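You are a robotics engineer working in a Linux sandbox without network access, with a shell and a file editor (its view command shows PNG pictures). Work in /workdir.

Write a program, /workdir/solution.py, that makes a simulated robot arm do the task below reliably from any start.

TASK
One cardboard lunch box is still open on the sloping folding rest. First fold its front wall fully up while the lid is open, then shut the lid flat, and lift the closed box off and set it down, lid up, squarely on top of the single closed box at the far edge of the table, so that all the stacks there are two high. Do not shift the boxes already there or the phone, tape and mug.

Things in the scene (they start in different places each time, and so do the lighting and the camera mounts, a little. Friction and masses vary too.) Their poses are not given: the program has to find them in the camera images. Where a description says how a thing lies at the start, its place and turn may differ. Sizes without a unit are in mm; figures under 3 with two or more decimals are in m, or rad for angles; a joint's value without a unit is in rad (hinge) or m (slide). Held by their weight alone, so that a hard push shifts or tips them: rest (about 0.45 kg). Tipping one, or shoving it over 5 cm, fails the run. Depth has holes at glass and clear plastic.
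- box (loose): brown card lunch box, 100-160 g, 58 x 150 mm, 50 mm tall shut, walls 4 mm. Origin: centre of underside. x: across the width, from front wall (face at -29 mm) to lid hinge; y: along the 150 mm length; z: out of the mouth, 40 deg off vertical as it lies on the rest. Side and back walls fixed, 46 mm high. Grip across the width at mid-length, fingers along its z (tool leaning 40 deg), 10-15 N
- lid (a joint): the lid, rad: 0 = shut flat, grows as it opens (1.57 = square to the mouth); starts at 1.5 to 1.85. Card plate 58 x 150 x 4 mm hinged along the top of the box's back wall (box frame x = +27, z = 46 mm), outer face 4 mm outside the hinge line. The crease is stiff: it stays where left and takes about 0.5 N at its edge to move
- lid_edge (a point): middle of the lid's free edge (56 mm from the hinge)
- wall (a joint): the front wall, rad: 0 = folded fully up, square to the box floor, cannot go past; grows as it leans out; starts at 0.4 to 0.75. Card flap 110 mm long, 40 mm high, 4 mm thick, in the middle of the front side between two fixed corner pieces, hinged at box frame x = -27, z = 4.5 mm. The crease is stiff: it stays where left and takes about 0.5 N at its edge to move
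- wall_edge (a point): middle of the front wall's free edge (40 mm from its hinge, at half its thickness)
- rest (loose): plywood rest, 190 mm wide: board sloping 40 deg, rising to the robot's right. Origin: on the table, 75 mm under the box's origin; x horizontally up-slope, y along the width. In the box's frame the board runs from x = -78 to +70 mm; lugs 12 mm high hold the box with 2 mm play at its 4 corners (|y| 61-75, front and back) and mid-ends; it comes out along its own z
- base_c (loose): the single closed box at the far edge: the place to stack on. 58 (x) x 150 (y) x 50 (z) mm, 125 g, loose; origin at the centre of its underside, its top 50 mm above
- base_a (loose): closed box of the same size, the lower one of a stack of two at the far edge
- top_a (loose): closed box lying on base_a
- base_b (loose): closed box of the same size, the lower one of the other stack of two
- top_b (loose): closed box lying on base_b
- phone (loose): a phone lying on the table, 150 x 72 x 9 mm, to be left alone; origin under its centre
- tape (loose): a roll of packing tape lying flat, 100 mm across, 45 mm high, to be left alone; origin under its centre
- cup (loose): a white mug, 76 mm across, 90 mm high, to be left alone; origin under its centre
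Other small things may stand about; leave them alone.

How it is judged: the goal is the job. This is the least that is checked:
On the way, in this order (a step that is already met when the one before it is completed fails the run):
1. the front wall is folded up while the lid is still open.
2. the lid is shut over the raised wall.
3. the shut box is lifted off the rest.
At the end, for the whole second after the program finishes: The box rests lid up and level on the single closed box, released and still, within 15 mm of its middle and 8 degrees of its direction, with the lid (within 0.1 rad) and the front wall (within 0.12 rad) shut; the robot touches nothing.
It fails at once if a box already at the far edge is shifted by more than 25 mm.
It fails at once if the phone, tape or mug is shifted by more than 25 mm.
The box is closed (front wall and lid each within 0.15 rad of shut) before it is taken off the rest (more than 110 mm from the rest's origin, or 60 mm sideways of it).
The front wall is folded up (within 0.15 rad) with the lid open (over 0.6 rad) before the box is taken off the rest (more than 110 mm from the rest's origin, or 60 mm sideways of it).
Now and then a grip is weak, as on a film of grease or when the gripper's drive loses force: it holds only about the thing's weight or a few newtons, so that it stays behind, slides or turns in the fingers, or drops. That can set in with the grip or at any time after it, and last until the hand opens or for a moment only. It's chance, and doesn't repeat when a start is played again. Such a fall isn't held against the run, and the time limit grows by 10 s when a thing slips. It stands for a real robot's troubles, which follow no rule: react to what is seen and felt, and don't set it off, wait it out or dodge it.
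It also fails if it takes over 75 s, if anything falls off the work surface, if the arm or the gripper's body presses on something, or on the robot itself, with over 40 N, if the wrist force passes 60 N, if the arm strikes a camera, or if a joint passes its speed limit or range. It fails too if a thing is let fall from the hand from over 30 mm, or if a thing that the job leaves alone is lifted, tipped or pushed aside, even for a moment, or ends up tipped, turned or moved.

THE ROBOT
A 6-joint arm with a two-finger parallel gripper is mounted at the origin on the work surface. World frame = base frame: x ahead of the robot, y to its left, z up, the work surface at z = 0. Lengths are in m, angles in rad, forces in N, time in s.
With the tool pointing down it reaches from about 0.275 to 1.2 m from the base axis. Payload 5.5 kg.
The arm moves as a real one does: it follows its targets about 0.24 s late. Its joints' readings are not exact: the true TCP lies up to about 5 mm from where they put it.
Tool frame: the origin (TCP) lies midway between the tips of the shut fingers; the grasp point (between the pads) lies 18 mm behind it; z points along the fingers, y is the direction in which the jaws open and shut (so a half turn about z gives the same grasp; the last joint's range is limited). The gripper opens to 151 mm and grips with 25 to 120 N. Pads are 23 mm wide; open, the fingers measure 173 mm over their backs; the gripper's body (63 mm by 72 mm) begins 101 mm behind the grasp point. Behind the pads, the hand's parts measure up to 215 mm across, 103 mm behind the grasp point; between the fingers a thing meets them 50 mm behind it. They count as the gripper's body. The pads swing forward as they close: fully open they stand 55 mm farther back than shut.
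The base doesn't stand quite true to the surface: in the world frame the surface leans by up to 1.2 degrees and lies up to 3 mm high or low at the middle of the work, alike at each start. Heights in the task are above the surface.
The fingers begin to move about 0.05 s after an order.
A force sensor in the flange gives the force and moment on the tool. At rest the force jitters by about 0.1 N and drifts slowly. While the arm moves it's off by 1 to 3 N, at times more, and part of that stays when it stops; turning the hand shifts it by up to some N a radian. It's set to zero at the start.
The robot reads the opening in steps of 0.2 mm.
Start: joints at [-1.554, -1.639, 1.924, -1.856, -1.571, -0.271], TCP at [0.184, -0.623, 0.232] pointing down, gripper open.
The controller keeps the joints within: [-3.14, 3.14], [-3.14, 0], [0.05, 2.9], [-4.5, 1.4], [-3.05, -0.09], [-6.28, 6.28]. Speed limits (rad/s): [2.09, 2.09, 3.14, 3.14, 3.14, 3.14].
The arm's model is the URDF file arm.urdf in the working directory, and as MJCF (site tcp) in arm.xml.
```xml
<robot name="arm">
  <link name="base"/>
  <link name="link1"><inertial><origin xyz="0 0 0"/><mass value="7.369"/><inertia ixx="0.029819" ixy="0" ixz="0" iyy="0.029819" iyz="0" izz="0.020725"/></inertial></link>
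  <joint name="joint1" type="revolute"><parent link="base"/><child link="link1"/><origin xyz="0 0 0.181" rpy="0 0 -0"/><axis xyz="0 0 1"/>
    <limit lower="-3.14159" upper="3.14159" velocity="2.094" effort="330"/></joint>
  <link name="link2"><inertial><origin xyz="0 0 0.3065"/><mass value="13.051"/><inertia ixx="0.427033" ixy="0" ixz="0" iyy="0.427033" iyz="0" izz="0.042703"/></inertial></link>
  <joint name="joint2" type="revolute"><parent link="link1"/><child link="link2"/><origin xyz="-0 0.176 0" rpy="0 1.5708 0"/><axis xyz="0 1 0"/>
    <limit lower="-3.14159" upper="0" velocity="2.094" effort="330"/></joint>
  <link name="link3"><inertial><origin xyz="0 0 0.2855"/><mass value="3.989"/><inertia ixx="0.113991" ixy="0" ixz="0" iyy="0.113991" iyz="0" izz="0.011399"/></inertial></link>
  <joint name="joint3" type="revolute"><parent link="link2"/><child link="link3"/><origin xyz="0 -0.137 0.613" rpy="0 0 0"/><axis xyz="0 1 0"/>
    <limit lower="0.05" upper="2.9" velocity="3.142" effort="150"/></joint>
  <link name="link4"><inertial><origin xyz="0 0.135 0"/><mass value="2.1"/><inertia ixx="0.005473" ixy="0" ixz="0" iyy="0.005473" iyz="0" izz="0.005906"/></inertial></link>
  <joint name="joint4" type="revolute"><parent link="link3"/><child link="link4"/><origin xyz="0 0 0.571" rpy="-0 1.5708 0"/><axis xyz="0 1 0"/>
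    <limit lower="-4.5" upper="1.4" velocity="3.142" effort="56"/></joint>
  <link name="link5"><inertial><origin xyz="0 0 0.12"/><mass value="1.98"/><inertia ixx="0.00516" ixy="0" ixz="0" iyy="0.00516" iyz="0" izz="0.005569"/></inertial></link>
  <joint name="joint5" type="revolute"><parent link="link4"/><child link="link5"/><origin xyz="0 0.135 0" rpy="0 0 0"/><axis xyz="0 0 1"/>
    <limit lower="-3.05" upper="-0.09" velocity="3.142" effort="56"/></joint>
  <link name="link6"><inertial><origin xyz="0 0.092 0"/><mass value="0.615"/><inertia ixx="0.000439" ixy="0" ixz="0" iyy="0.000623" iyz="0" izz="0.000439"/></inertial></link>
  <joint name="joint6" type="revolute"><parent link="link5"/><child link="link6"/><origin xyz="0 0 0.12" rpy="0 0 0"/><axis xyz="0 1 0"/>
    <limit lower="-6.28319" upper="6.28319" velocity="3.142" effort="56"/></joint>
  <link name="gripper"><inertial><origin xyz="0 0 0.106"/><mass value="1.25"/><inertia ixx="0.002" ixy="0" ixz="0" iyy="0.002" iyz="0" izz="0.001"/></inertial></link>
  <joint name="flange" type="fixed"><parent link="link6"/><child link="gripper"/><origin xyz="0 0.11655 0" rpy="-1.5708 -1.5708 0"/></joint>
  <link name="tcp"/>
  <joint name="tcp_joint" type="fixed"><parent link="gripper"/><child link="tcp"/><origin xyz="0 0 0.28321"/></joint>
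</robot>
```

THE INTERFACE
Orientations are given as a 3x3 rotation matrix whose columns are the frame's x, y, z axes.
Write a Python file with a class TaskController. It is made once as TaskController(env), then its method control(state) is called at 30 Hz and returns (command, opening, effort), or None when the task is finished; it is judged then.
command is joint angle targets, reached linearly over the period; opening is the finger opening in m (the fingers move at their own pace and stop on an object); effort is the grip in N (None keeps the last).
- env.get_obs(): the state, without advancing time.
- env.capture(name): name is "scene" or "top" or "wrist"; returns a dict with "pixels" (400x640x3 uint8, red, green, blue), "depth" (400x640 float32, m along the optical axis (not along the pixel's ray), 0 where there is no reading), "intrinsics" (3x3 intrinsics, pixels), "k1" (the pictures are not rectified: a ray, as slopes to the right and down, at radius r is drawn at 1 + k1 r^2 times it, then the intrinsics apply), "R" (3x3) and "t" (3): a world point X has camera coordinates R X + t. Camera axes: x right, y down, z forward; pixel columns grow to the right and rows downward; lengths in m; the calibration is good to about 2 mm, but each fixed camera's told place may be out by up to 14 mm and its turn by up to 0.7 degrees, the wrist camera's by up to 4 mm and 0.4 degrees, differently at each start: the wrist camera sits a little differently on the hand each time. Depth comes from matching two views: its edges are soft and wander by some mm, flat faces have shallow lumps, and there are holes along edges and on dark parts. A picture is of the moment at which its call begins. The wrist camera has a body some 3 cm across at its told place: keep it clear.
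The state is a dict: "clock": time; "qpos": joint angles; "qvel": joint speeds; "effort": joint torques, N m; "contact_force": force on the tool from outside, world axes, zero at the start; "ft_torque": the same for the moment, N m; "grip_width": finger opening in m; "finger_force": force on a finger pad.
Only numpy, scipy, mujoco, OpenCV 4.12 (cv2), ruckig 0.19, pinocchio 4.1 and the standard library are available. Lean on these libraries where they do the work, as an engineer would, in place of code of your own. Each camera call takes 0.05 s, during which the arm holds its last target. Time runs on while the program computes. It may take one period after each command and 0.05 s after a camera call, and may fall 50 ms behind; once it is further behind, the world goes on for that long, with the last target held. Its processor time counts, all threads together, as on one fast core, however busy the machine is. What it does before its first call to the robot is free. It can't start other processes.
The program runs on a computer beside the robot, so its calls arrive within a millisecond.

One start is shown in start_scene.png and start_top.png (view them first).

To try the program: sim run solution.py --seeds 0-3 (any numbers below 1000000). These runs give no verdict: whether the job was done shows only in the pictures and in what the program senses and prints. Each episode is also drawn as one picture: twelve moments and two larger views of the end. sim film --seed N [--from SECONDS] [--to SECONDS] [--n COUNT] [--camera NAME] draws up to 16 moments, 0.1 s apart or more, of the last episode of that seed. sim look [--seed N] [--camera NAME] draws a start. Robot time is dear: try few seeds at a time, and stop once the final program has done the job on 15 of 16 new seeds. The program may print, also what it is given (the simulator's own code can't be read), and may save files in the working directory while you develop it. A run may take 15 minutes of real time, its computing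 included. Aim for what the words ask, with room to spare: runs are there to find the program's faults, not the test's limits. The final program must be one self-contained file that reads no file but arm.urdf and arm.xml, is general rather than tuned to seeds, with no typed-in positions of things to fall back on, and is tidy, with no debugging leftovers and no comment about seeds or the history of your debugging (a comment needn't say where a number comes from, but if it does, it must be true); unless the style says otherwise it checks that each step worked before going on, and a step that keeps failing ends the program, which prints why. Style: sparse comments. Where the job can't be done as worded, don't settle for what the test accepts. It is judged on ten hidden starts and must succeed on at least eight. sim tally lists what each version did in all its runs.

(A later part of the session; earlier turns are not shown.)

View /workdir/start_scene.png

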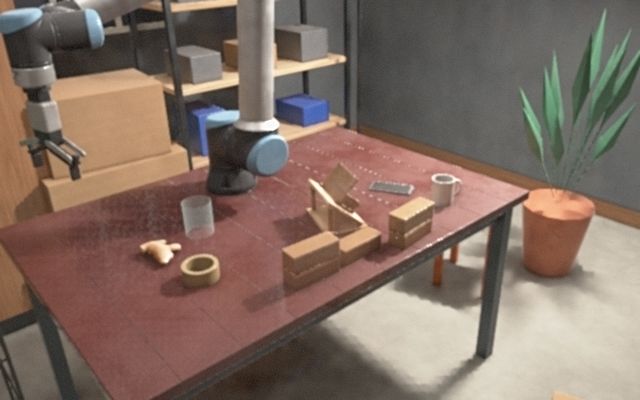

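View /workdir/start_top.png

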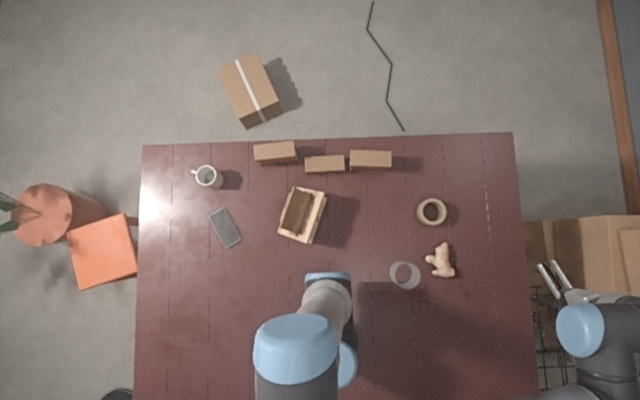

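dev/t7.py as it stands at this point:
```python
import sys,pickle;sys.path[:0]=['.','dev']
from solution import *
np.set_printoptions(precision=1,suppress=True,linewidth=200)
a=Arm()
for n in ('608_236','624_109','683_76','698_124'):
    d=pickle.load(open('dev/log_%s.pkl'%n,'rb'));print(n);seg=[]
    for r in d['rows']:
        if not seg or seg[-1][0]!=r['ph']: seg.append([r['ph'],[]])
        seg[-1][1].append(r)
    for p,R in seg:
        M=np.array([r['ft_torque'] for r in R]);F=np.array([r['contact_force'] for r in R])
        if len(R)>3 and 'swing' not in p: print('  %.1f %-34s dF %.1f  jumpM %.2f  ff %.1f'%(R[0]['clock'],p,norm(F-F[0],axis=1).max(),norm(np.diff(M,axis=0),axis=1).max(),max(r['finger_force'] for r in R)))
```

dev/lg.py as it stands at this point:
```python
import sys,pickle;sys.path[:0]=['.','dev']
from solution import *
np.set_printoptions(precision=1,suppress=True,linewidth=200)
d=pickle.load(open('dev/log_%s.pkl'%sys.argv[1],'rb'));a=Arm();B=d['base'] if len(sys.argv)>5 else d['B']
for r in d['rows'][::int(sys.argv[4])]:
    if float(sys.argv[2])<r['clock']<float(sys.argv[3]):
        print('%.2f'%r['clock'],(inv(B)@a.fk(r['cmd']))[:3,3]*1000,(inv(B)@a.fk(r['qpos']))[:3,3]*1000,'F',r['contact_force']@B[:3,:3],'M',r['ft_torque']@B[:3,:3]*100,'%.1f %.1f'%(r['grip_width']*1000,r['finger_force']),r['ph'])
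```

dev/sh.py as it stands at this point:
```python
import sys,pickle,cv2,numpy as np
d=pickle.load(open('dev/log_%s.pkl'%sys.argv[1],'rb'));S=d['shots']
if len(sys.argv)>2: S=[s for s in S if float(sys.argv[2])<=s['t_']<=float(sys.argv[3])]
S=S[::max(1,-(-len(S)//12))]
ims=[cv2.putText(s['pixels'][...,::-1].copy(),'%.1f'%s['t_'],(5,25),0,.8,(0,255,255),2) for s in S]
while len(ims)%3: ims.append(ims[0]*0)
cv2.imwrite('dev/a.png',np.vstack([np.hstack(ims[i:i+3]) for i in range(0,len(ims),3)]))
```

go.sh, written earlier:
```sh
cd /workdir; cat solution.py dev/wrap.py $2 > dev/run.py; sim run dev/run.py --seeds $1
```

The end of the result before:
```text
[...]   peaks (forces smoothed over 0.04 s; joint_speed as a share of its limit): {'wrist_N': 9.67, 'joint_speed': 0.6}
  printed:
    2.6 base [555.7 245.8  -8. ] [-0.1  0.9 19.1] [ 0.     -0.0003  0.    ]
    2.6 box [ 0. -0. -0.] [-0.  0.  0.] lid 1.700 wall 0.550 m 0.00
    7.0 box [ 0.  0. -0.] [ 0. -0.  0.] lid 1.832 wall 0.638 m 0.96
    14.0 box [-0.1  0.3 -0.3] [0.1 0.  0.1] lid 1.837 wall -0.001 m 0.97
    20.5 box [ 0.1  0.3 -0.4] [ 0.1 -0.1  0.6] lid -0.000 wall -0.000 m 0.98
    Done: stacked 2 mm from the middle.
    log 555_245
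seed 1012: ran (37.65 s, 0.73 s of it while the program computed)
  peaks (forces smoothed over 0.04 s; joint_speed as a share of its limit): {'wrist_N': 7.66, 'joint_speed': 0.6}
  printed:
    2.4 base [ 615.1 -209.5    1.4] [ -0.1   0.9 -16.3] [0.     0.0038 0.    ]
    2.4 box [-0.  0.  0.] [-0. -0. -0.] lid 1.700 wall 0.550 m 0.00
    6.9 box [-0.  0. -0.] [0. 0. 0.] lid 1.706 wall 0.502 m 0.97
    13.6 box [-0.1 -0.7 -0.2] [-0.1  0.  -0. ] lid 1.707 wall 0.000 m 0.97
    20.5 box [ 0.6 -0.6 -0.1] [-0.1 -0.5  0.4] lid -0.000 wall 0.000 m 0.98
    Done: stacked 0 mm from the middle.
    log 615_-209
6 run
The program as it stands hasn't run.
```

```bash
cd /workdir; sim tally | tail -3; sed -i "s/for n in ('608_236'.*/for n in sys.argv[1:]:/" dev/t7.py; python dev/t7.py 683_76 628_266 671_-199 642_-247 555_245 615_-209 | awk '!/jumpM/ || $6>0.3'
```

```text
version 18, solution.py: 16 runs, on seeds 1000-1015; peak wrist force 10 N, highest fall 0 mm, largest shift of a thing to be left alone 5 mm
version 19, dev/run.py: 6 runs, on seeds 35,1000,1005-1006,1010,1012; peak wrist force 10 N, highest fall 0 mm, largest shift of a thing to be left alone 0 mm
The program as it stands hasn't run.
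683_76
  8.9 fold_wall/glide                    dF 1.7  jumpM 0.33  ff 0.6
  17.8 shut_lid/glide                     dF 7.8  jumpM 0.61  ff 3.6
  23.2 stack/pick                         dF 3.5  jumpM 0.43  ff 10.1
  24.9 stack/pick/glide                   dF 5.0  jumpM 0.33  ff 12.9
628_266
  18.5 shut_lid/glide                     dF 6.9  jumpM 0.77  ff 3.8
  25.4 stack/pick/glide                   dF 5.1  jumpM 0.35  ff 13.0
  33.4 stack/set_down/open_fingers        dF 5.4  jumpM 0.93  ff 13.5
671_-199
  18.9 shut_lid/glide                     dF 8.0  jumpM 0.84  ff 4.2
  25.8 stack/pick/glide                   dF 4.6  jumpM 0.32  ff 13.0
  26.9 stack/carry/glide                  dF 4.7  jumpM 0.42  ff 13.0
  34.4 stack/set_down/open_fingers        dF 4.5  jumpM 0.84  ff 13.5
642_-247
  9.6 fold_wall/glide                    dF 2.4  jumpM 0.51  ff 0.7
  14.3 shut_lid/glide                     dF 2.3  jumpM 0.31  ff 0.4
  18.2 shut_lid/glide                     dF 6.3  jumpM 0.67  ff 3.5
  26.4 stack/carry/glide                  dF 7.6  jumpM 0.37  ff 13.1
  33.4 stack/set_down/open_fingers        dF 4.1  jumpM 0.50  ff 13.2
555_245
  9.3 fold_wall/glide                    dF 2.4  jumpM 0.32  ff 0.7
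  14.0 shut_lid/glide                     dF 2.9  jumpM 0.31  ff 0.4
  18.8 shut_lid/glide                     dF 6.0  jumpM 0.97  ff 3.6
  25.8 stack/pick/glide                   dF 5.3  jumpM 0.41  ff 13.0
  34.1 stack/set_down/open_fingers        dF 8.9  jumpM 1.46  ff 14.2
615_-209
  18.8 shut_lid/glide                     dF 6.2  jumpM 0.63  ff 4.0
  26.7 stack/carry/glide                  dF 3.7  jumpM 0.44  ff 13.0
  33.8 stack/set_down/open_fingers        dF 4.8  jumpM 0.87  ff 13.3
```

```bash
cd /workdir; sim run solution.py --seeds 2000-2007 | grep -v 'drawn\|printed'; sim tally | tail -1
```

```text
seed 2000: ran (37.9 s, 0.75 s of it while the program computed)
  peaks (forces smoothed over 0.04 s; joint_speed as a share of its limit): {'wrist_N': 7.68, 'joint_speed': 0.6}
    Done: stacked 1 mm from the middle.
seed 2001: ran (37.63 s, 0.72 s of it while the program computed)
  peaks (forces smoothed over 0.04 s; joint_speed as a share of its limit): {'wrist_N': 6.76, 'joint_speed': 0.59}
    Done: stacked 0 mm from the middle.
seed 2002: ran (38.24 s, 0.74 s of it while the program computed)
  peaks (forces smoothed over 0.04 s; joint_speed as a share of its limit): {'wrist_N': 7.92, 'joint_speed': 0.6}
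    Done: stacked 1 mm from the middle.
seed 2003: ran (38.02 s, 0.73 s of it while the program computed)
  peaks (forces smoothed over 0.04 s; joint_speed as a share of its limit): {'wrist_N': 6.46, 'joint_speed': 0.6}
    Done: stacked 0 mm from the middle.
seed 2004: ran (36.8 s, 0.77 s of it while the program computed)
  peaks (forces smoothed over 0.04 s; joint_speed as a share of its limit): {'wrist_N': 7.9, 'joint_speed': 0.59}
    Done: stacked 1 mm from the middle.
seed 2005: ran (38.18 s, 0.75 s of it while the program computed)
  peaks (forces smoothed over 0.04 s; joint_speed as a share of its limit): {'wrist_N': 6.32, 'joint_speed': 0.59}
    Done: stacked 2 mm from the middle.
seed 2006: ran (38.23 s, 0.72 s of it while the program computed)
  peaks (forces smoothed over 0.04 s; joint_speed as a share of its limit): {'wrist_N': 9.38, 'joint_speed': 0.6}
    Done: stacked 0 mm from the middle.
seed 2007: ran (37.25 s, 0.87 s of it while the program computed)
  peaks (forces smoothed over 0.04 s; joint_speed as a share of its limit): {'wrist_N': 7.02, 'joint_speed': 0.59}
    Done: stacked 2 mm from the middle.
8 run
version 20, solution.py as it stands: 8 runs, on seeds 2000-2007; peak wrist force 9 N, highest fall 0 mm, largest shift of a thing to be left alone 5 mm
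```

```bash
cd /workdir; python - <<'E'
import cv2,glob,numpy as np
ims=[]
for s in range(2000,2008):
    i=cv2.imread(glob.glob('pics/film_*_%d.png'%s)[0]);c=lambda a:cv2.resize(a[80:185,35:255],None,fx=2,fy=2,interpolation=2)
    a,b=c(i[:225,:300]),c(i[450:675,900:])
    ims.append(cv2.putText(np.hstack([a,b,np.clip(cv2.absdiff(a,b).astype(int)*5,0,255).astype('u1'),cv2.resize(i[675:,:600],(280,210)),i[800:1010,680:1100]]),str(s),(2,200),0,.6,(0,255,255),2))
cv2.imwrite('dev/a.png',np.vstack(ims))
E
```

View /workdir/dev/a.png

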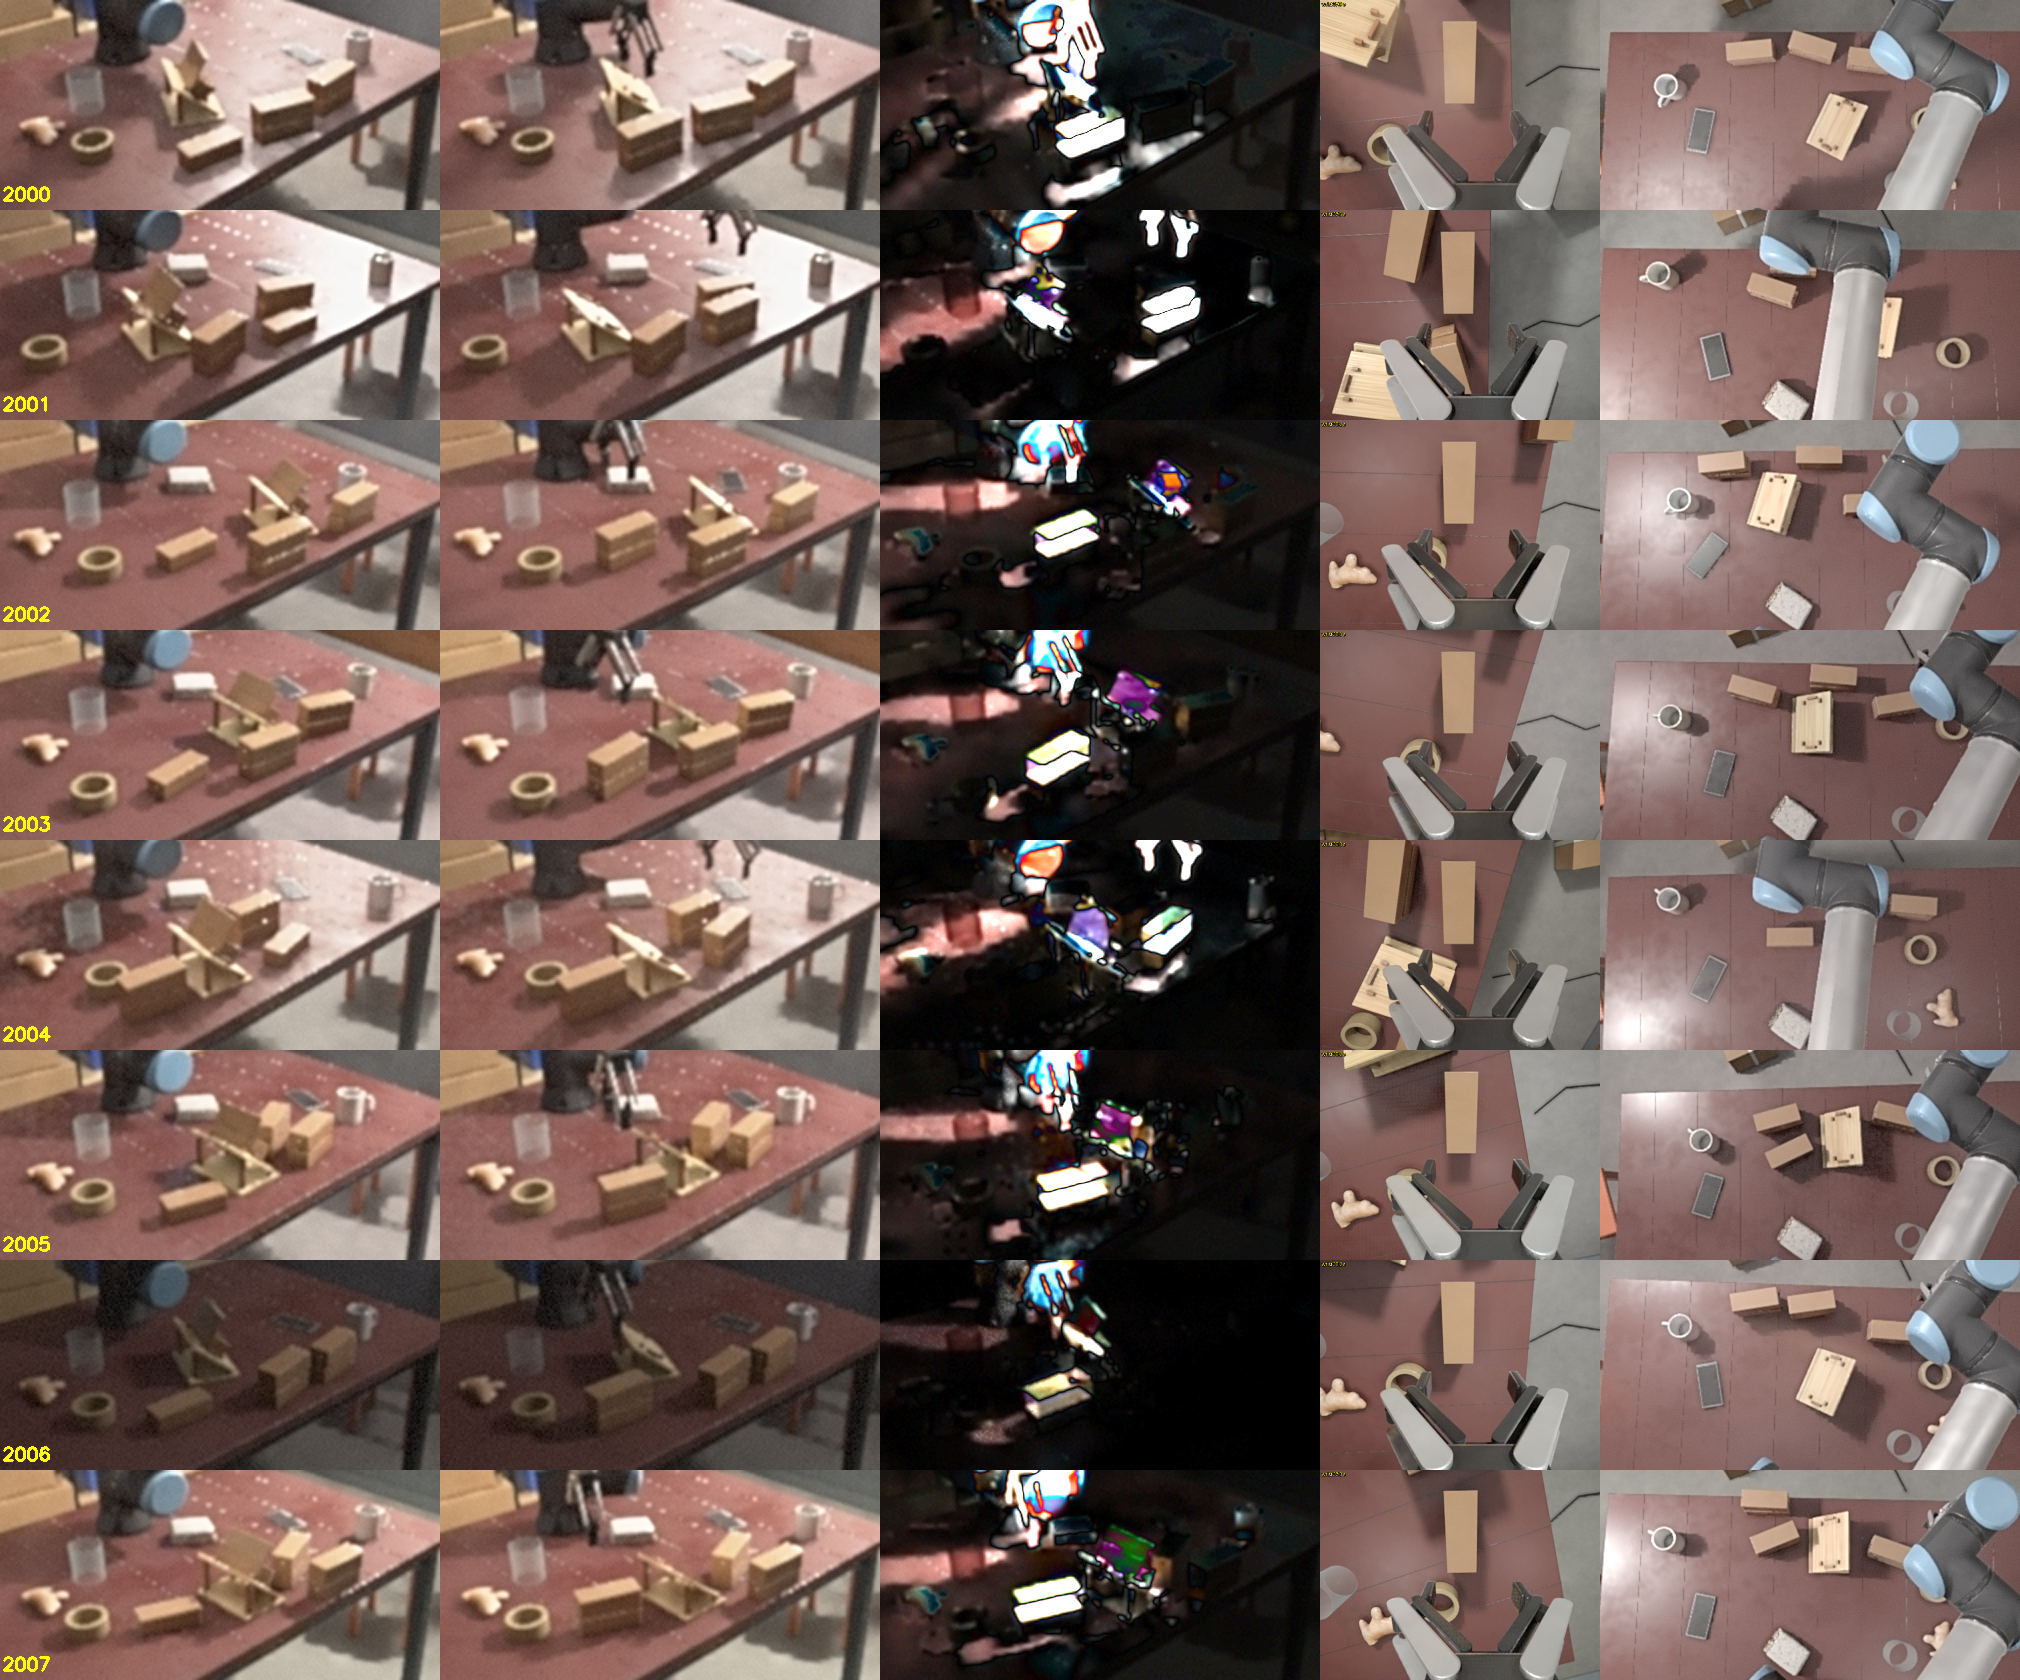

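```bash
cd /workdir; for s in 2005 2007; do echo "# $s" > dev/x.py; bash dev/go.sh $s dev/x.py | grep -v 'drawn' | tee dev/o.txt; sim tally | tail -2|head -1; python dev/t7.py $(awk '/log/{print $2}' dev/o.txt) | awk '!/jumpM/ || $6>0.22'; done
```

```text
seed 2005: ran (38.27 s, 0.83 s of it while the program computed)
  peaks (forces smoothed over 0.04 s; joint_speed as a share of its limit): {'wrist_N': 6.32, 'joint_speed': 0.59}
  printed:
    0.0 held None w 0.1508 ff 0.0
    2.4 base [ 643.8 -241.2    0.8] [ -0.5   0.7 -15.9] [ 0.    -0.001  0.   ]
      B [578.8 -51.1  75.2] [-31.1 -31.7 -82.2]
    2.4 box [0. 0. 0.] [0. 0. 0.] lid 1.700 wall 0.550 m 0.00
      B [580.1 -54.5  72.8] [-32.1 -31.  -84.2]
    6.8 box [ 0.  0. -0.] [-0. -0. -0.] lid 1.822 wall 0.464 m 0.96
    13.6 box [-0.1  0.2 -0.1] [ 0.3 -0.1 -0. ] lid 1.834 wall -0.020 m 0.96
    20.7 box [ 0.5  0.2 -0.2] [-0.  -0.3 -0.2] lid -0.004 wall -0.015 m 0.97
    26.2 held [ -1.2  -4.  -11.6] [20.2  0.2  0. ] w 0.0578 ff 10.7
    26.4 held [ -1.1  -3.9 -11.7] [20.2  0.2  0. ] w 0.0578 ff 12.2
    Done: stacked 2 mm from the middle.
    log 643_-241
1 run
version 20, solution.py as it stands: 8 runs, on seeds 2000-2007; peak wrist force 9 N, highest fall 0 mm, largest shift of a thing to be left alone 5 mm
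643_-241
  9.2 fold_wall/glide                    dF 1.8  jumpM 0.26  ff 0.4
  13.6 shut_lid/glide                     dF 3.0  jumpM 0.34  ff 0.3
  19.0 shut_lid/glide                     dF 6.8  jumpM 0.64  ff 3.4
  20.7 stack/pick/glide                   dF 2.8  jumpM 0.27  ff 0.0
  26.2 stack/pick/glide                   dF 5.6  jumpM 0.32  ff 13.0
  27.2 stack/carry/glide                  dF 2.4  jumpM 0.31  ff 13.1
  34.1 stack/set_down/open_fingers        dF 5.0  jumpM 0.78  ff 13.5
seed 2007: ran (37.13 s, 0.74 s of it while the program computed)
  peaks (forces smoothed over 0.04 s; joint_speed as a share of its limit): {'wrist_N': 7.59, 'joint_speed': 0.59}
  printed:
    0.0 held None w 0.1508 ff 0.0
    2.4 base [ 573.7 -249.4    0.3] [ -0.6   0.4 -19. ] [ 0.     -0.0012  0.    ]
      B [607.1 -23.7  71.8] [-32.  -31.5 -84.2]
    2.4 box [0. 0. 0.] [-0. -0. -0.] lid 1.700 wall 0.550 m 0.00
      B [601.2 -37.4  72.1] [-32.2 -30.7 -85.3]
    6.8 box [0. 0. 0.] [-0. -0. -0.] lid 1.489 wall 0.561 m 0.95
    13.5 box [ 0.2  0.9 -0.4] [ 0.  -0.   0.4] lid 1.496 wall -0.002 m 0.95
    20.1 box [ 0.7  0.9 -0.6] [-0.  -0.6  0.7] lid -0.002 wall -0.000 m 0.97
    25.4 held [-0.9 29.  -8.5] [ 0.2 -0.1 -0. ] w 0.0578 ff 10.7
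    25.6 held [-1.  28.9 -8.6] [0.2 0.  0. ] w 0.0578 ff 12.1
    Done: stacked 2 mm from the middle.
    log 573_-249
1 run
version 21, dev/run.py: 1 runs, on seeds 2005; peak wrist force 6 N, highest fall 0 mm, largest shift of a thing to be left alone 5 mm
573_-249
  9.1 fold_wall/glide                    dF 2.1  jumpM 0.23  ff 0.4
  17.3 shut_lid/press_lid/touch/glide     dF 2.0  jumpM 0.33  ff 2.1
  18.4 shut_lid/glide                     dF 7.5  jumpM 0.71  ff 3.8
  20.1 stack/pick/glide                   dF 3.2  jumpM 0.24  ff 0.0
  23.7 stack/pick                         dF 2.6  jumpM 0.51  ff 10.2
  25.4 stack/pick/glide                   dF 4.6  jumpM 0.24  ff 13.0
  26.5 stack/carry/glide                  dF 5.0  jumpM 0.45  ff 13.0
  33.3 stack/set_down/open_fingers        dF 7.0  jumpM 1.03  ff 13.6
```

```bash
cd /workdir; sim tally | tail -2; python dev/lg.py 643_-241 6.8 28.6 5 | cut -c1-150; python dev/sh.py 643_-241 2 28
```

View /workdir/dev/a.png

```text
version 21, dev/run.py: 1 runs, on seeds 2005; peak wrist force 6 N, highest fall 0 mm, largest shift of a thing to be left alone 5 mm
version 22, dev/run.py: 1 runs, on seeds 2007; peak wrist force 8 N, highest fall 0 mm, largest shift of a thing to be left alone 0 mm
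7.15 [-65.6 -26.3 138.1] [-65.5 -26.9 138.4] F [-0.2 -0.2 -0.1] M [ -5.9 268.3   8.4] -0.0 0.0 fold_wall/glide
7.32 [-65.9 -17.9 135.1] [-65.6 -26.4 138.1] F [-0.6  0.1 -0.2] M [-11.1 271.5   6.7] -0.0 0.0 fold_wall/glide
7.48 [-66.4  -1.2 129.2] [-65.9 -21.3 136.1] F [-0.4 -1.1  1. ] M [-14.2 270.2   5.8] -0.0 0.0 fold_wall/glide
7.65 [-67.   16.3 123. ] [-66.5  -9.6 131.5] F [-1.4 -0.4  1. ] M [ -6.3 255.4   4.2] -0.0 0.0 fold_wall/glide
7.82 [-67.6  33.7 116.8] [-67.1   5.8 125.7] F [-0.4 -0.3 -0.1] M [  0.4 237.7   2.7] -0.0 0.0 fold_wall/glide
7.98 [-67.7  36.   94.3] [-67.6  22.2 119. ] F [-0.5 -0.2  0.7] M [ 17.1 208.3   0.8] -0.0 0.0 fold_wall/glide
8.15 [-67.7  36.   69.3] [-67.6  31.8 104. ] F [0.7 1.  1.1] M [  9.5 203.4  -0.5] -0.0 0.0 fold_wall/glide
8.32 [-67.7  36.   44.5] [-67.8  35.1  82.3] F [-0.6 -0.3  1.2] M [  4.4 204.5  -1.3] -0.0 0.0 fold_wall/glide
8.48 [-67.7  36.   28.3] [-67.9  36.1  58.5] F [-0.2  0.8 -1.1] M [  4.9 205.4   0.6] -0.0 0.0 fold_wall/glide
8.65 [-67.7  36.   26. ] [-67.9  36.2  39.4] F [-0.  -0.6  0.1] M [ 10.1 206.1   0. ] -0.0 0.0 fold_wall/glide
8.82 [-67.7  36.   26. ] [-67.8  36.   30.1] F [-0.5  0.5 -0.2] M [  6.2 206.5  -0.5] -0.0 0.0 fold_wall/settle
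8.98 [-67.7  36.   26. ] [-67.7  36.   27.2] F [-0.4  0.4  0.4] M [  6.3 206.    0.1] -0.0 0.0 fold_wall/settle
9.15 [-67.7  36.   26. ] [-67.7  36.   26.3] F [-0.4  0.5 -0.2] M [  6.9 206.3  -0.9] -0.0 0.0 fold_wall/glide
9.32 [-64.1  36.   26. ] [-67.6  36.   26.1] F [-0.8  0.5  0.1] M [  6.1 209.8  -1.2] -0.0 0.0 fold_wall/glide
9.48 [-59.1  36.   26. ] [-65.5  36.   26. ] F [-0.2 -0.1  0.3] M [  6.8 209.1  -0.1] -0.0 0.0 fold_wall/glide
9.65 [-54.6  36.   27.8] [-61.5  36.   26. ] F [-1.   0.7 -0.1] M [  7.9 206.3  -1.4] -0.0 0.0 fold_wall/glide
9.82 [-50.   36.   29.9] [-57.1  36.   27.1] F [-0.7 -0.5 -0.7] M [  4.7 204.5  -2.2] -0.0 0.0 fold_wall/glide
9.98 [-45.3  36.   31.5] [-52.7  36.   28.8] F [-1.2  1.   0.3] M [  3.3 239.1  -1. ] -0.0 0.4 fold_wall/glide
10.15 [-42.   36.   32.2] [-48.1  36.   30.5] F [-0.5 -0.8 -0.3] M [ -5.3 228.3   0.1] -0.0 0.3 fold_wall/glide
10.32 [-42.   36.   32.2] [-44.3  36.   31.6] F [-1.3 -0.9 -0.3] M [  0.  222.2  -0.3] -0.0 0.3 fold_wall/touch/settle
10.48 [-42.   36.   32.2] [-42.7  36.   32. ] F [-1.2 -0.3  0.1] M [  7.6 223.7  -0.7] -0.0 0.3 fold_wall/touch/glide
10.65 [-40.7  36.   32.3] [-42.2  36.   32.1] F [-1.4  0.  -0. ] M [ 10.9 225.8   0.6] -0.0 0.3 fold_wall/touch/glide
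10.82 [-39.4  36.   32.4] [-41.3  36.   32.2] F [-0.6  0.2 -1. ] M [ 10.5 226.8   0.3] -0.0 0.3 fold_wall/touch/glide
10.98 [-38.1  36.   32.4] [-40.2  36.   32.3] F [-1.2  0.7 -0.9] M [  9.  225.3   0.2] -0.0 0.3 fold_wall/touch/glide
11.15 [-37.   36.   32.5] [-38.9  36.   32.4] F [-1.8  0.2 -0.4] M [  8.2 233.   -0.8] -0.0 0.4 fold_wall/touch/glide
11.32 [-37.   36.   32.5] [-37.8  36.   32.4] F [-1.7  0.6 -0.2] M [  7.8 232.8  -1.9] -0.0 0.4 fold_wall/touch
11.48 [-37.   36.   32.5] [-37.3  36.   32.5] F [-1.2  0.6 -0.1] M [  7.4 233.1  -1.1] -0.0 0.4 fold_wall/touch
11.65 [-37.2  36.   32.5] [-37.1  36.   32.5] F [-1.4  0.3 -0.3] M [  7.9 234.8  -1.2] -0.0 0.4 fold_wall/glide
11.82 [-46.1  36.   32.5] [-37.5  36.   32.5] F [-0.6  0.3 -0.6] M [ -0.2 213.7  -0.9] -0.0 0.2 fold_wall/glide
11.98 [-54.   36.   49.8] [-42.9  36.   32.7] F [-0.1  0.3 -1.1] M [  3.6 203.5  -0.2] -0.0 0.0 fold_wall/glide
12.15 [-54.  36.  83.] [-50.2  35.8  42.6] F [-0.8 -0.6 -1.5] M [  4.3 211.7   0.4] -0.0 0.0 fold_wall/glide
12.32 [-55.7  27.3 107.6] [-53.1  36.3  67.2] F [-2.   1.  -0.9] M [  4.6 207.8   0.5] -0.0 0.0 fold_wall/glide
12.48 [-59.8   6.3 119.7] [-54.7  31.4  92.9] F [1.  2.  0.3] M [ 17.  196.7  -0.4] -0.0 0.0 fold_wall/glide
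12.65 [-63.3 -11.5 130.1] [-58.3  15.1 109.7] F [ 0.1 -0.  -1.2] M [  8.5 226.4   0.6] -0.0 0.0 fold_wall/glide
12.82 [-64.9 -19.4 134.7] [-61.9  -2.6 121.9] F [-0.4  0.6 -0.2] M [ -2.8 256.5  -2.2] -0.0 0.0 fold_wall/glide
12.98 [-65. -20. 135.] [-64.1 -13.8 129.9] F [-1.6 -0.5 -0.2] M [ -4.4 269.5  -2.7] -0.0 0.0 fold_wall/inspect/settle
13.15 [-65. -20. 135.] [-64.8 -18.2 133.4] F [-0.1  0.5 -0. ] M [  0.2 271.    0.6] -0.0 0.0 fold_wall/inspect/settle
13.32 [-65. -20. 135.] [-65.  -19.5 134.5] F [ 0.3 -0.1 -0.1] M [  2.3 269.3   1.5] -0.0 0.0 fold_wall/inspect/settle
13.48 [-65. -20. 135.] [-65.  -19.9 134.9] F [0.  0.2 0.1] M [  2.6 268.1   1.3] -0.0 0.0 fold_wall/inspect/settle
14.00 [-63.6 -19.6 134.9] [-65. -20. 135.] F [-0.1  0.4 -0.3] M [  4.1 269.2   1.7] -0.0 0.0 shut_lid/glide
14.17 [-52.6 -16.2 134. ] [-63.9 -19.7 134.8] F [-0.6 -0.2 -0.2] M [  0.8 280.1   0.4] -0.0 0.0 shut_lid/glide
14.33 [-31.   -9.7 132.3] [-57.  -17.8 134. ] F [-2.4 -0.5 -0.3] M [  0.7 281.6  -0.3] -0.0 0.0 shut_lid/glide
14.50 [ -7.1  -2.4 130.5] [-41.3 -13.4 132.3] F [-2.7  0.5 -0.1] M [  3.2 257.8  -1.3] -0.0 0.0 shut_lid/glide
14.67 [ 23.5  -0.4 128.2] [-20.   -7.4 130.4] F [ 0.3 -0.7 -0.1] M [  9.  224.4   0.2] -0.0 0.0 shut_lid/glide
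14.83 [ 56.7  -0.4 125.8] [  7.3  -2.5 129. ] F [-0.6 -0.3 -0.1] M [  6.6 208.2  -1.2] -0.0 0.0 shut_lid/glide
15.00 [ 66.2  -0.3 106. ] [ 37.8  -0.4 126.6] F [ 0.  -0.6  0.9] M [  5.  186.8  -0.1] -0.0 0.0 shut_lid/glide
15.17 [66.2 -0.2 93.1] [ 57.    0.2 115. ] F [ 1.2 -0.2 -0. ] M [  1.3 190.9   1.5] -0.0 0.0 shut_lid/glide
15.33 [66.2 -0.2 92.1] [ 63.4  -0.1 101.3] F [-0.5 -0.3  0.3] M [  0.6 199.6   0.9] -0.0 0.0 shut_lid/glide
15.50 [61.3 -0.2 92.1] [65.3 -0.2 94.9] F [-0.3  0.1 -0.6] M [  2.8 200.    0.2] -0.0 0.0 shut_lid/glide
15.67 [53.  -0.2 92.2] [63.  -0.2 93. ] F [0.7 0.6 0.3] M [  1.8 201.2   1.7] -0.0 0.0 shut_lid/glide
15.83 [44.7 -0.2 92.3] [56.9 -0.2 92.4] F [-0.3  0.   0.2] M [  2.4 204.9   1.2] -0.0 0.0 shut_lid/glide
16.00 [36.4 -0.2 92. ] [49.3 -0.1 92.4] F [ 0.1 -0.2  0.7] M [  2.3 183.4   1.8] -0.0 0.3 shut_lid/glide
16.17 [28.2 -0.2 90.2] [41.2 -0.1 92.1] F [0.7 0.7 0.4] M [  1.9 187.4   2.6] -0.0 0.3 shut_lid/glide
16.33 [20.5 -0.2 87. ] [33.  -0.1 91. ] F [0.8 0.  0.4] M [  2.8 189.6   2.1] -0.0 0.3 shut_lid/glide
16.50 [13.6 -0.2 82.4] [25.1 -0.1 88.6] F [0.3 0.7 0.4] M [  1.6 194.    1.9] -0.0 0.3 shut_lid/glide
16.67 [ 7.7 -0.1 76.6] [17.8 -0.1 84.8] F [ 0.5 -0.3  1.3] M [  2.3 198.9   2.7] -0.0 0.3 shut_lid/glide
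16.83 [ 2.9 -0.1 69.8] [11.4 -0.  79.7] F [0.  0.1 0.8] M [  1.6 204.3   2.6] -0.0 0.3 shut_lid/glide
17.00 [-0.3 -0.1 62.1] [ 6.  -0.  73.5] F [ 0.  -0.4  0.9] M [  3.  210.4   2.7] -0.0 0.3 shut_lid/glide
17.17 [-1.8 -0.  56.2] [ 1.9  0.  66.4] F [-0.4  0.9  0.7] M [  3.5 217.    0.6] -0.0 0.3 shut_lid/glide
17.33 [-1.8 -0.  56. ] [-0.5 -0.  60. ] F [-0.1  0.2  1.3] M [  5.8 221.7   1.2] 0.0 0.3 shut_lid/press_lid/touch/settle
17.50 [-1.8 -0.  56. ] [-1.4 -0.1 57.2] F [-0.7  0.2  1.1] M [  1.8 225.    1.4] 0.0 0.3 shut_lid/press_lid/touch/settle
17.67 [-1.8 -0.  56. ] [-1.7 -0.  56.4] F [-0.4 -0.   0.9] M [ -1.1 222.3   2.1] 0.0 0.3 shut_lid/press_lid/touch/settle
17.83 [-1.8 -0.  55. ] [-1.8 -0.  56.1] F [-0.  -0.   1.4] M [ -3.4 222.5   1.6] 0.0 0.3 shut_lid/press_lid/touch/glide
18.00 [-1.9 -0.  53.6] [-1.8 -0.  55.4] F [-1.  -0.8  1.3] M [ -0.8 225.    0.8] 0.0 0.3 shut_lid/press_lid/touch/glide
18.17 [-1.9 -0.  52.3] [-1.9 -0.  54.3] F [-0.  -0.6  0.5] M [  1.5 226.1   1.4] 0.0 0.3 shut_lid/press_lid/touch/glide
18.33 [-2. -0. 51.] [-1.9 -0.  53.1] F [-1.1 -0.2  0.9] M [  2.8 228.9   1.2] 0.0 0.3 shut_lid/press_lid/touch/glide
18.50 [-2.  -0.  49.6] [-2.  -0.  51.8] F [-0.6  0.3  0.6] M [  1.3 228.5   1.6] 0.0 0.3 shut_lid/press_lid/touch/glide
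18.67 [-2.1 -0.  48.3] [-2.   0.  50.4] F [-1.   0.1  1. ] M [  2.2 229.8   0.5] 0.0 0.3 shut_lid/press_lid/touch/glide
18.83 [-2.1 -0.  47. ] [-2.1  0.  49.1] F [-0.9 -0.2  0.9] M [  2.4 230.    0.8] 0.0 0.3 shut_lid/press_lid/touch/glide
19.00 [-2.1  0.  48.3] [-2.   0.1 47.9] F [ 1.2 -1.8  6.4] M [-56.4 147.8   0.9] 0.0 3.0 shut_lid/glide
19.17 [-1.6 -0.  57.2] [-2.   0.1 48.1] F [-0.2 -0.  -0.1] M [  1.3 207.4   1.7] 0.0 0.0 shut_lid/glide
19.33 [-1.8 -0.6 81.2] [-1.9 -0.2 53.8] F [-0.5  1.2 -1. ] M [  1.6 206.1   0.9] 0.0 0.0 shut_lid/glide
19.50 [-22.1  -6.9  98.3] [-2.9 -0.4 69.8] F [ 1.9 -0.4 -0.2] M [  9.6 179.    0.3] 0.0 0.0 shut_lid/glide
19.67 [-42.6 -13.3 115.5] [-14.5  -4.6  87.4] F [-0.1  0.2 -0.2] M [  5.7 207.8   0.1] 0.0 0.0 shut_lid/glide
19.83 [-58.8 -18.3 129.2] [-32.1 -10.7 104.4] F [-0.5  0.2 -0.9] M [  4.8 237.3   0.1] 0.0 0.0 shut_lid/glide
20.00 [-65.1 -20.3 134.5] [-49.  -16.  119.4] F [-1.3 -0.4  0.7] M [  1.  268.3   0.8] 0.0 0.0 shut_lid/glide
20.17 [-65.4 -20.4 134.7] [-59.6 -18.9 129. ] F [-1.   0.1  0.4] M [  1.  276.3   1.1] 0.0 0.0 shut_lid/inspect/settle
20.33 [-65.4 -20.4 134.7] [-63.7 -19.9 132.9] F [-0.1 -0.3 -0.8] M [  1.6 271.8   1.3] 0.0 0.0 shut_lid/inspect/settle
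20.50 [-65.4 -20.4 134.7] [-65.  -20.3 134.2] F [ 0.1 -0.3  0. ] M [  2.5 269.6   2.4] 0.0 0.0 shut_lid/inspect/settle
20.67 [-65.4 -20.4 134.7] [-65.3 -20.3 134.6] F [ 0.4 -0.3 -0. ] M [  3.  268.2   2.6] 0.0 0.0 shut_lid/inspect/settle
21.13 [-63.6 -18.7 133.8] [-65.4 -20.4 134.7] F [-0.1  0.1 -0. ] M [  1.2 269.6   1.8] 0.0 0.0 stack/pick/glide
21.30 [-54.3 -10.  129.2] [-64.2 -19.3 134. ] F [-0.5 -0.3  0. ] M [ -6.7 276.9  -2.5] 0.0 0.0 stack/pick/glide
21.47 [-38.5   4.7 121.3] [-58.3 -13.8 130.8] F [-0.8 -1.8 -0.2] M [ -1.8 274.7 -11.4] 0.0 0.0 stack/pick/glide
21.63 [-21.9  20.1 113.1] [-46.5  -2.5 124.8] F [-0.6 -0.1  0.4] M [ 22.2 257.9 -20.9] 0.0 0.0 stack/pick/glide
21.80 [ -5.3  35.5 104.8] [-31.5  11.8 117.3] F [-0.5  0.8  0.5] M [ 45.4 237.1 -38.4] 0.0 0.0 stack/pick/glide
21.97 [ 1.2 35.1 84.2] [-15.5  26.9 109.2] F [-0.5  0.7  0.7] M [ 84.3 203.3 -49. ] 0.0 0.0 stack/pick/glide
22.13 [ 1.3 28.9 67.2] [-4.1 33.7 94.4] F [ 0.8  1.6 -0.2] M [ 96.8 187.1 -59.3] 0.0 0.0 stack/pick/glide
22.30 [ 1.3 27.8 64.1] [-0.3 31.2 77.4] F [ 1.1 -0.6 -0.8] M [ 91.3 191.4 -67.1] 0.0 0.0 stack/pick/glide
22.47 [ 1.3 27.8 64.1] [ 0.8 28.9 68.4] F [-0.2  1.   0.1] M [ 86.  192.9 -69. ] 11.6 0.0 stack/pick/open_fingers
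22.63 [ 1.3 27.8 64.1] [ 1.2 28.1 65.3] F [-0.2  0.7  0.4] M [ 86.1 193.3 -71.4] 38.3 0.0 stack/pick/open_fingers
22.80 [ 1.3 27.8 64.1] [ 1.3 27.9 64.4] F [-0.4  0.2  0.9] M [ 85.4 193.  -69.7] 65.0 0.0 stack/pick/open_fingers
22.97 [ 1.3 27.5 63.3] [ 1.3 27.8 64.2] F [-0.6  0.1  0.3] M [ 86.7 192.4 -70.7] 75.9 0.0 stack/pick/touch/glide
23.13 [ 1.3 24.6 55.4] [ 1.3 27.6 63.4] F [-0.2 -0.1  0.8] M [ 86.  193.  -69.8] 75.9 0.0 stack/pick/touch/glide
23.30 [ 1.3 21.1 46. ] [ 1.3 25.9 58.6] F [ 0.1 -0.1 -0.4] M [ 86.8 193.8 -70.2] 75.9 0.0 stack/pick/touch/glide
23.47 [ 1.4 17.7 36.6] [ 1.3 23.  50.7] F [-0.3  0.   0.6] M [ 84.9 193.6 -70.1] 75.9 0.0 stack/pick/touch/glide
23.63 [ 1.4 14.3 27.2] [ 1.4 19.7 41.8] F [-0.1 -0.  -0.2] M [ 86.6 193.4 -69.4] 75.9 0.0 stack/pick/touch/glide
23.80 [ 1.4 10.8 17.8] [ 1.4 16.3 32.5] F [-0.5  0.5  0.1] M [ 86.3 192.5 -70. ] 75.9 0.0 stack/pick/touch/glide
23.97 [1.5 7.7 9.1] [ 1.4 12.9 23.2] F [-0.9  0.1  0.3] M [ 85.6 193.1 -69.9] 75.9 0.0 stack/pick/touch/glide
24.13 [1.5 7.2 7.7] [ 1.4  9.7 14.5] F [-0.5  1.   0.2] M [ 85.9 193.1 -69.5] 75.9 0.0 stack/pick/touch
24.30 [1.5 7.2 7.7] [1.4 7.9 9.9] F [0.2 0.3 0. ] M [ 86.1 194.4 -69.4] 75.9 0.0 stack/pick/touch
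24.47 [1.5 7.2 7.7] [1.5 7.4 8.4] F [-0.4  0.3  0.2] M [ 86.1 192.7 -69.9] 75.9 0.0 stack/pick/touch
24.63 [1.5 7.2 7.7] [1.5 7.2 7.9] F [-0.4  0.3  0.4] M [ 86.7 192.8 -70.2] 69.7 0.0 stack/pick
24.80 [1.5 7.2 7.7] [1.5 7.2 7.8] F [-0.1  0.7  0.1] M [ 85.4 194.2 -69.7] 61.4 0.0 stack/pick
24.97 [1.5 7.2 7.7] [1.5 7.2 7.7] F [-0.1  0.4  0.2] M [ 86.4 194.1 -69.8] 60.7 0.0 stack/pick
25.13 [1.5 7.2 7.7] [1.5 7.2 7.7] F [-0.2  0.5  0.2] M [ 86.2 196.8 -70.7] 60.3 0.0 stack/pick
25.30 [1.5 7.2 7.7] [1.4 7.2 7.8] F [-1.6  1.1  1.3] M [ 82.2 233.  -82.3] 59.8 0.5 stack/pick
25.47 [1.5 7.2 7.7] [1.4 7.2 7.8] F [-1.1  0.9  1.2] M [ 81.8 232.6 -82. ] 59.4 0.5 stack/pick
25.63 [1.5 7.2 7.7] [1.4 7.2 7.8] F [-1.1  0.8  1.1] M [ 81.4 233.4 -82.8] 58.7 0.5 stack/pick
25.80 [1.5 7.2 7.7] [1.4 7.2 7.8] F [-1.3  0.8  0.7] M [ 80.4 234.7 -83.1] 58.2 0.5 stack/pick
25.97 [1.5 7.2 7.7] [1.4 7.2 7.8] F [-0.5  0.4  2.9] M [ 40.5 218.4 -79.5] 58.0 5.1 stack/pick
26.13 [1.5 7.2 7.7] [1.4 7.2 7.8] F [-0.3  0.   3.5] M [ 35.1 215.  -78.8] 57.8 10.2 stack/pick
26.35 [ 1.5  7.2 11.3] [1.4 7.2 7.9] F [-1.4  0.7  1.4] M [ 72.9 224.2 -82.3] 57.8 12.0 stack/pick/glide
26.57 [ 1.4  7.2 24.1] [ 1.3  7.  10.7] F [-1.2 -0.3 -2.2] M [104.1 221.  -81.1] 57.8 12.7 stack/pick/glide
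26.78 [ 1.3  7.2 37.4] [ 1.3  7.1 20.4] F [-0.4 -0.2 -1.4] M [102.8 222.5 -80.6] 57.8 12.9 stack/pick/glide
27.00 [ 1.3  7.2 49.8] [ 1.3  7.2 33. ] F [-0.9  0.3 -1.3] M [101.6 223.1 -81.1] 57.8 13.0 stack/pick/glide
27.22 [ 1.3  7.2 52.7] [ 1.2  7.2 45.2] F [-0.8 -0.1 -1.3] M [ 99.2 222.4 -81.3] 57.8 13.0 stack/pick/glide
27.43 [ 3.6  7.1 55.5] [ 1.2  7.2 51. ] F [-1.4  0.2 -0.9] M [100.  222.6 -82.2] 57.8 13.0 stack/carry/glide
27.65 [15.8  6.7 69.7] [ 3.2  7.  54.7] F [-1.6 -0.2 -0.4] M [103.9 229.5 -83.7] 57.8 13.0 stack/carry/glide
27.87 [38.8  6.  96.7] [12.6  6.7 66. ] F [-1.6  0.1 -1.9] M [106.  233.4 -85.8] 57.8 13.0 stack/carry/glide
28.08 [59.  12.8 80.6] [31.5  7.2 85.6] F [-2.  -0.7  0.8] M [ 92.3 228.1 -83.3] 57.8 13.0 stack/carry/glide
28.30 [79.  20.2 61.5] [51.8 11.5 82.4] F [-1.5 -0.4  0.9] M [ 84.2 225.8 -74.7] 57.8 13.0 stack/carry/glide
28.52 [98.9 27.6 42.4] [71.6 18.1 66.7] F [-2.1 -0.6 -0.7] M [ 74.4 220.6 -63.5] 57.8 13.0 stack/carry/glide
```

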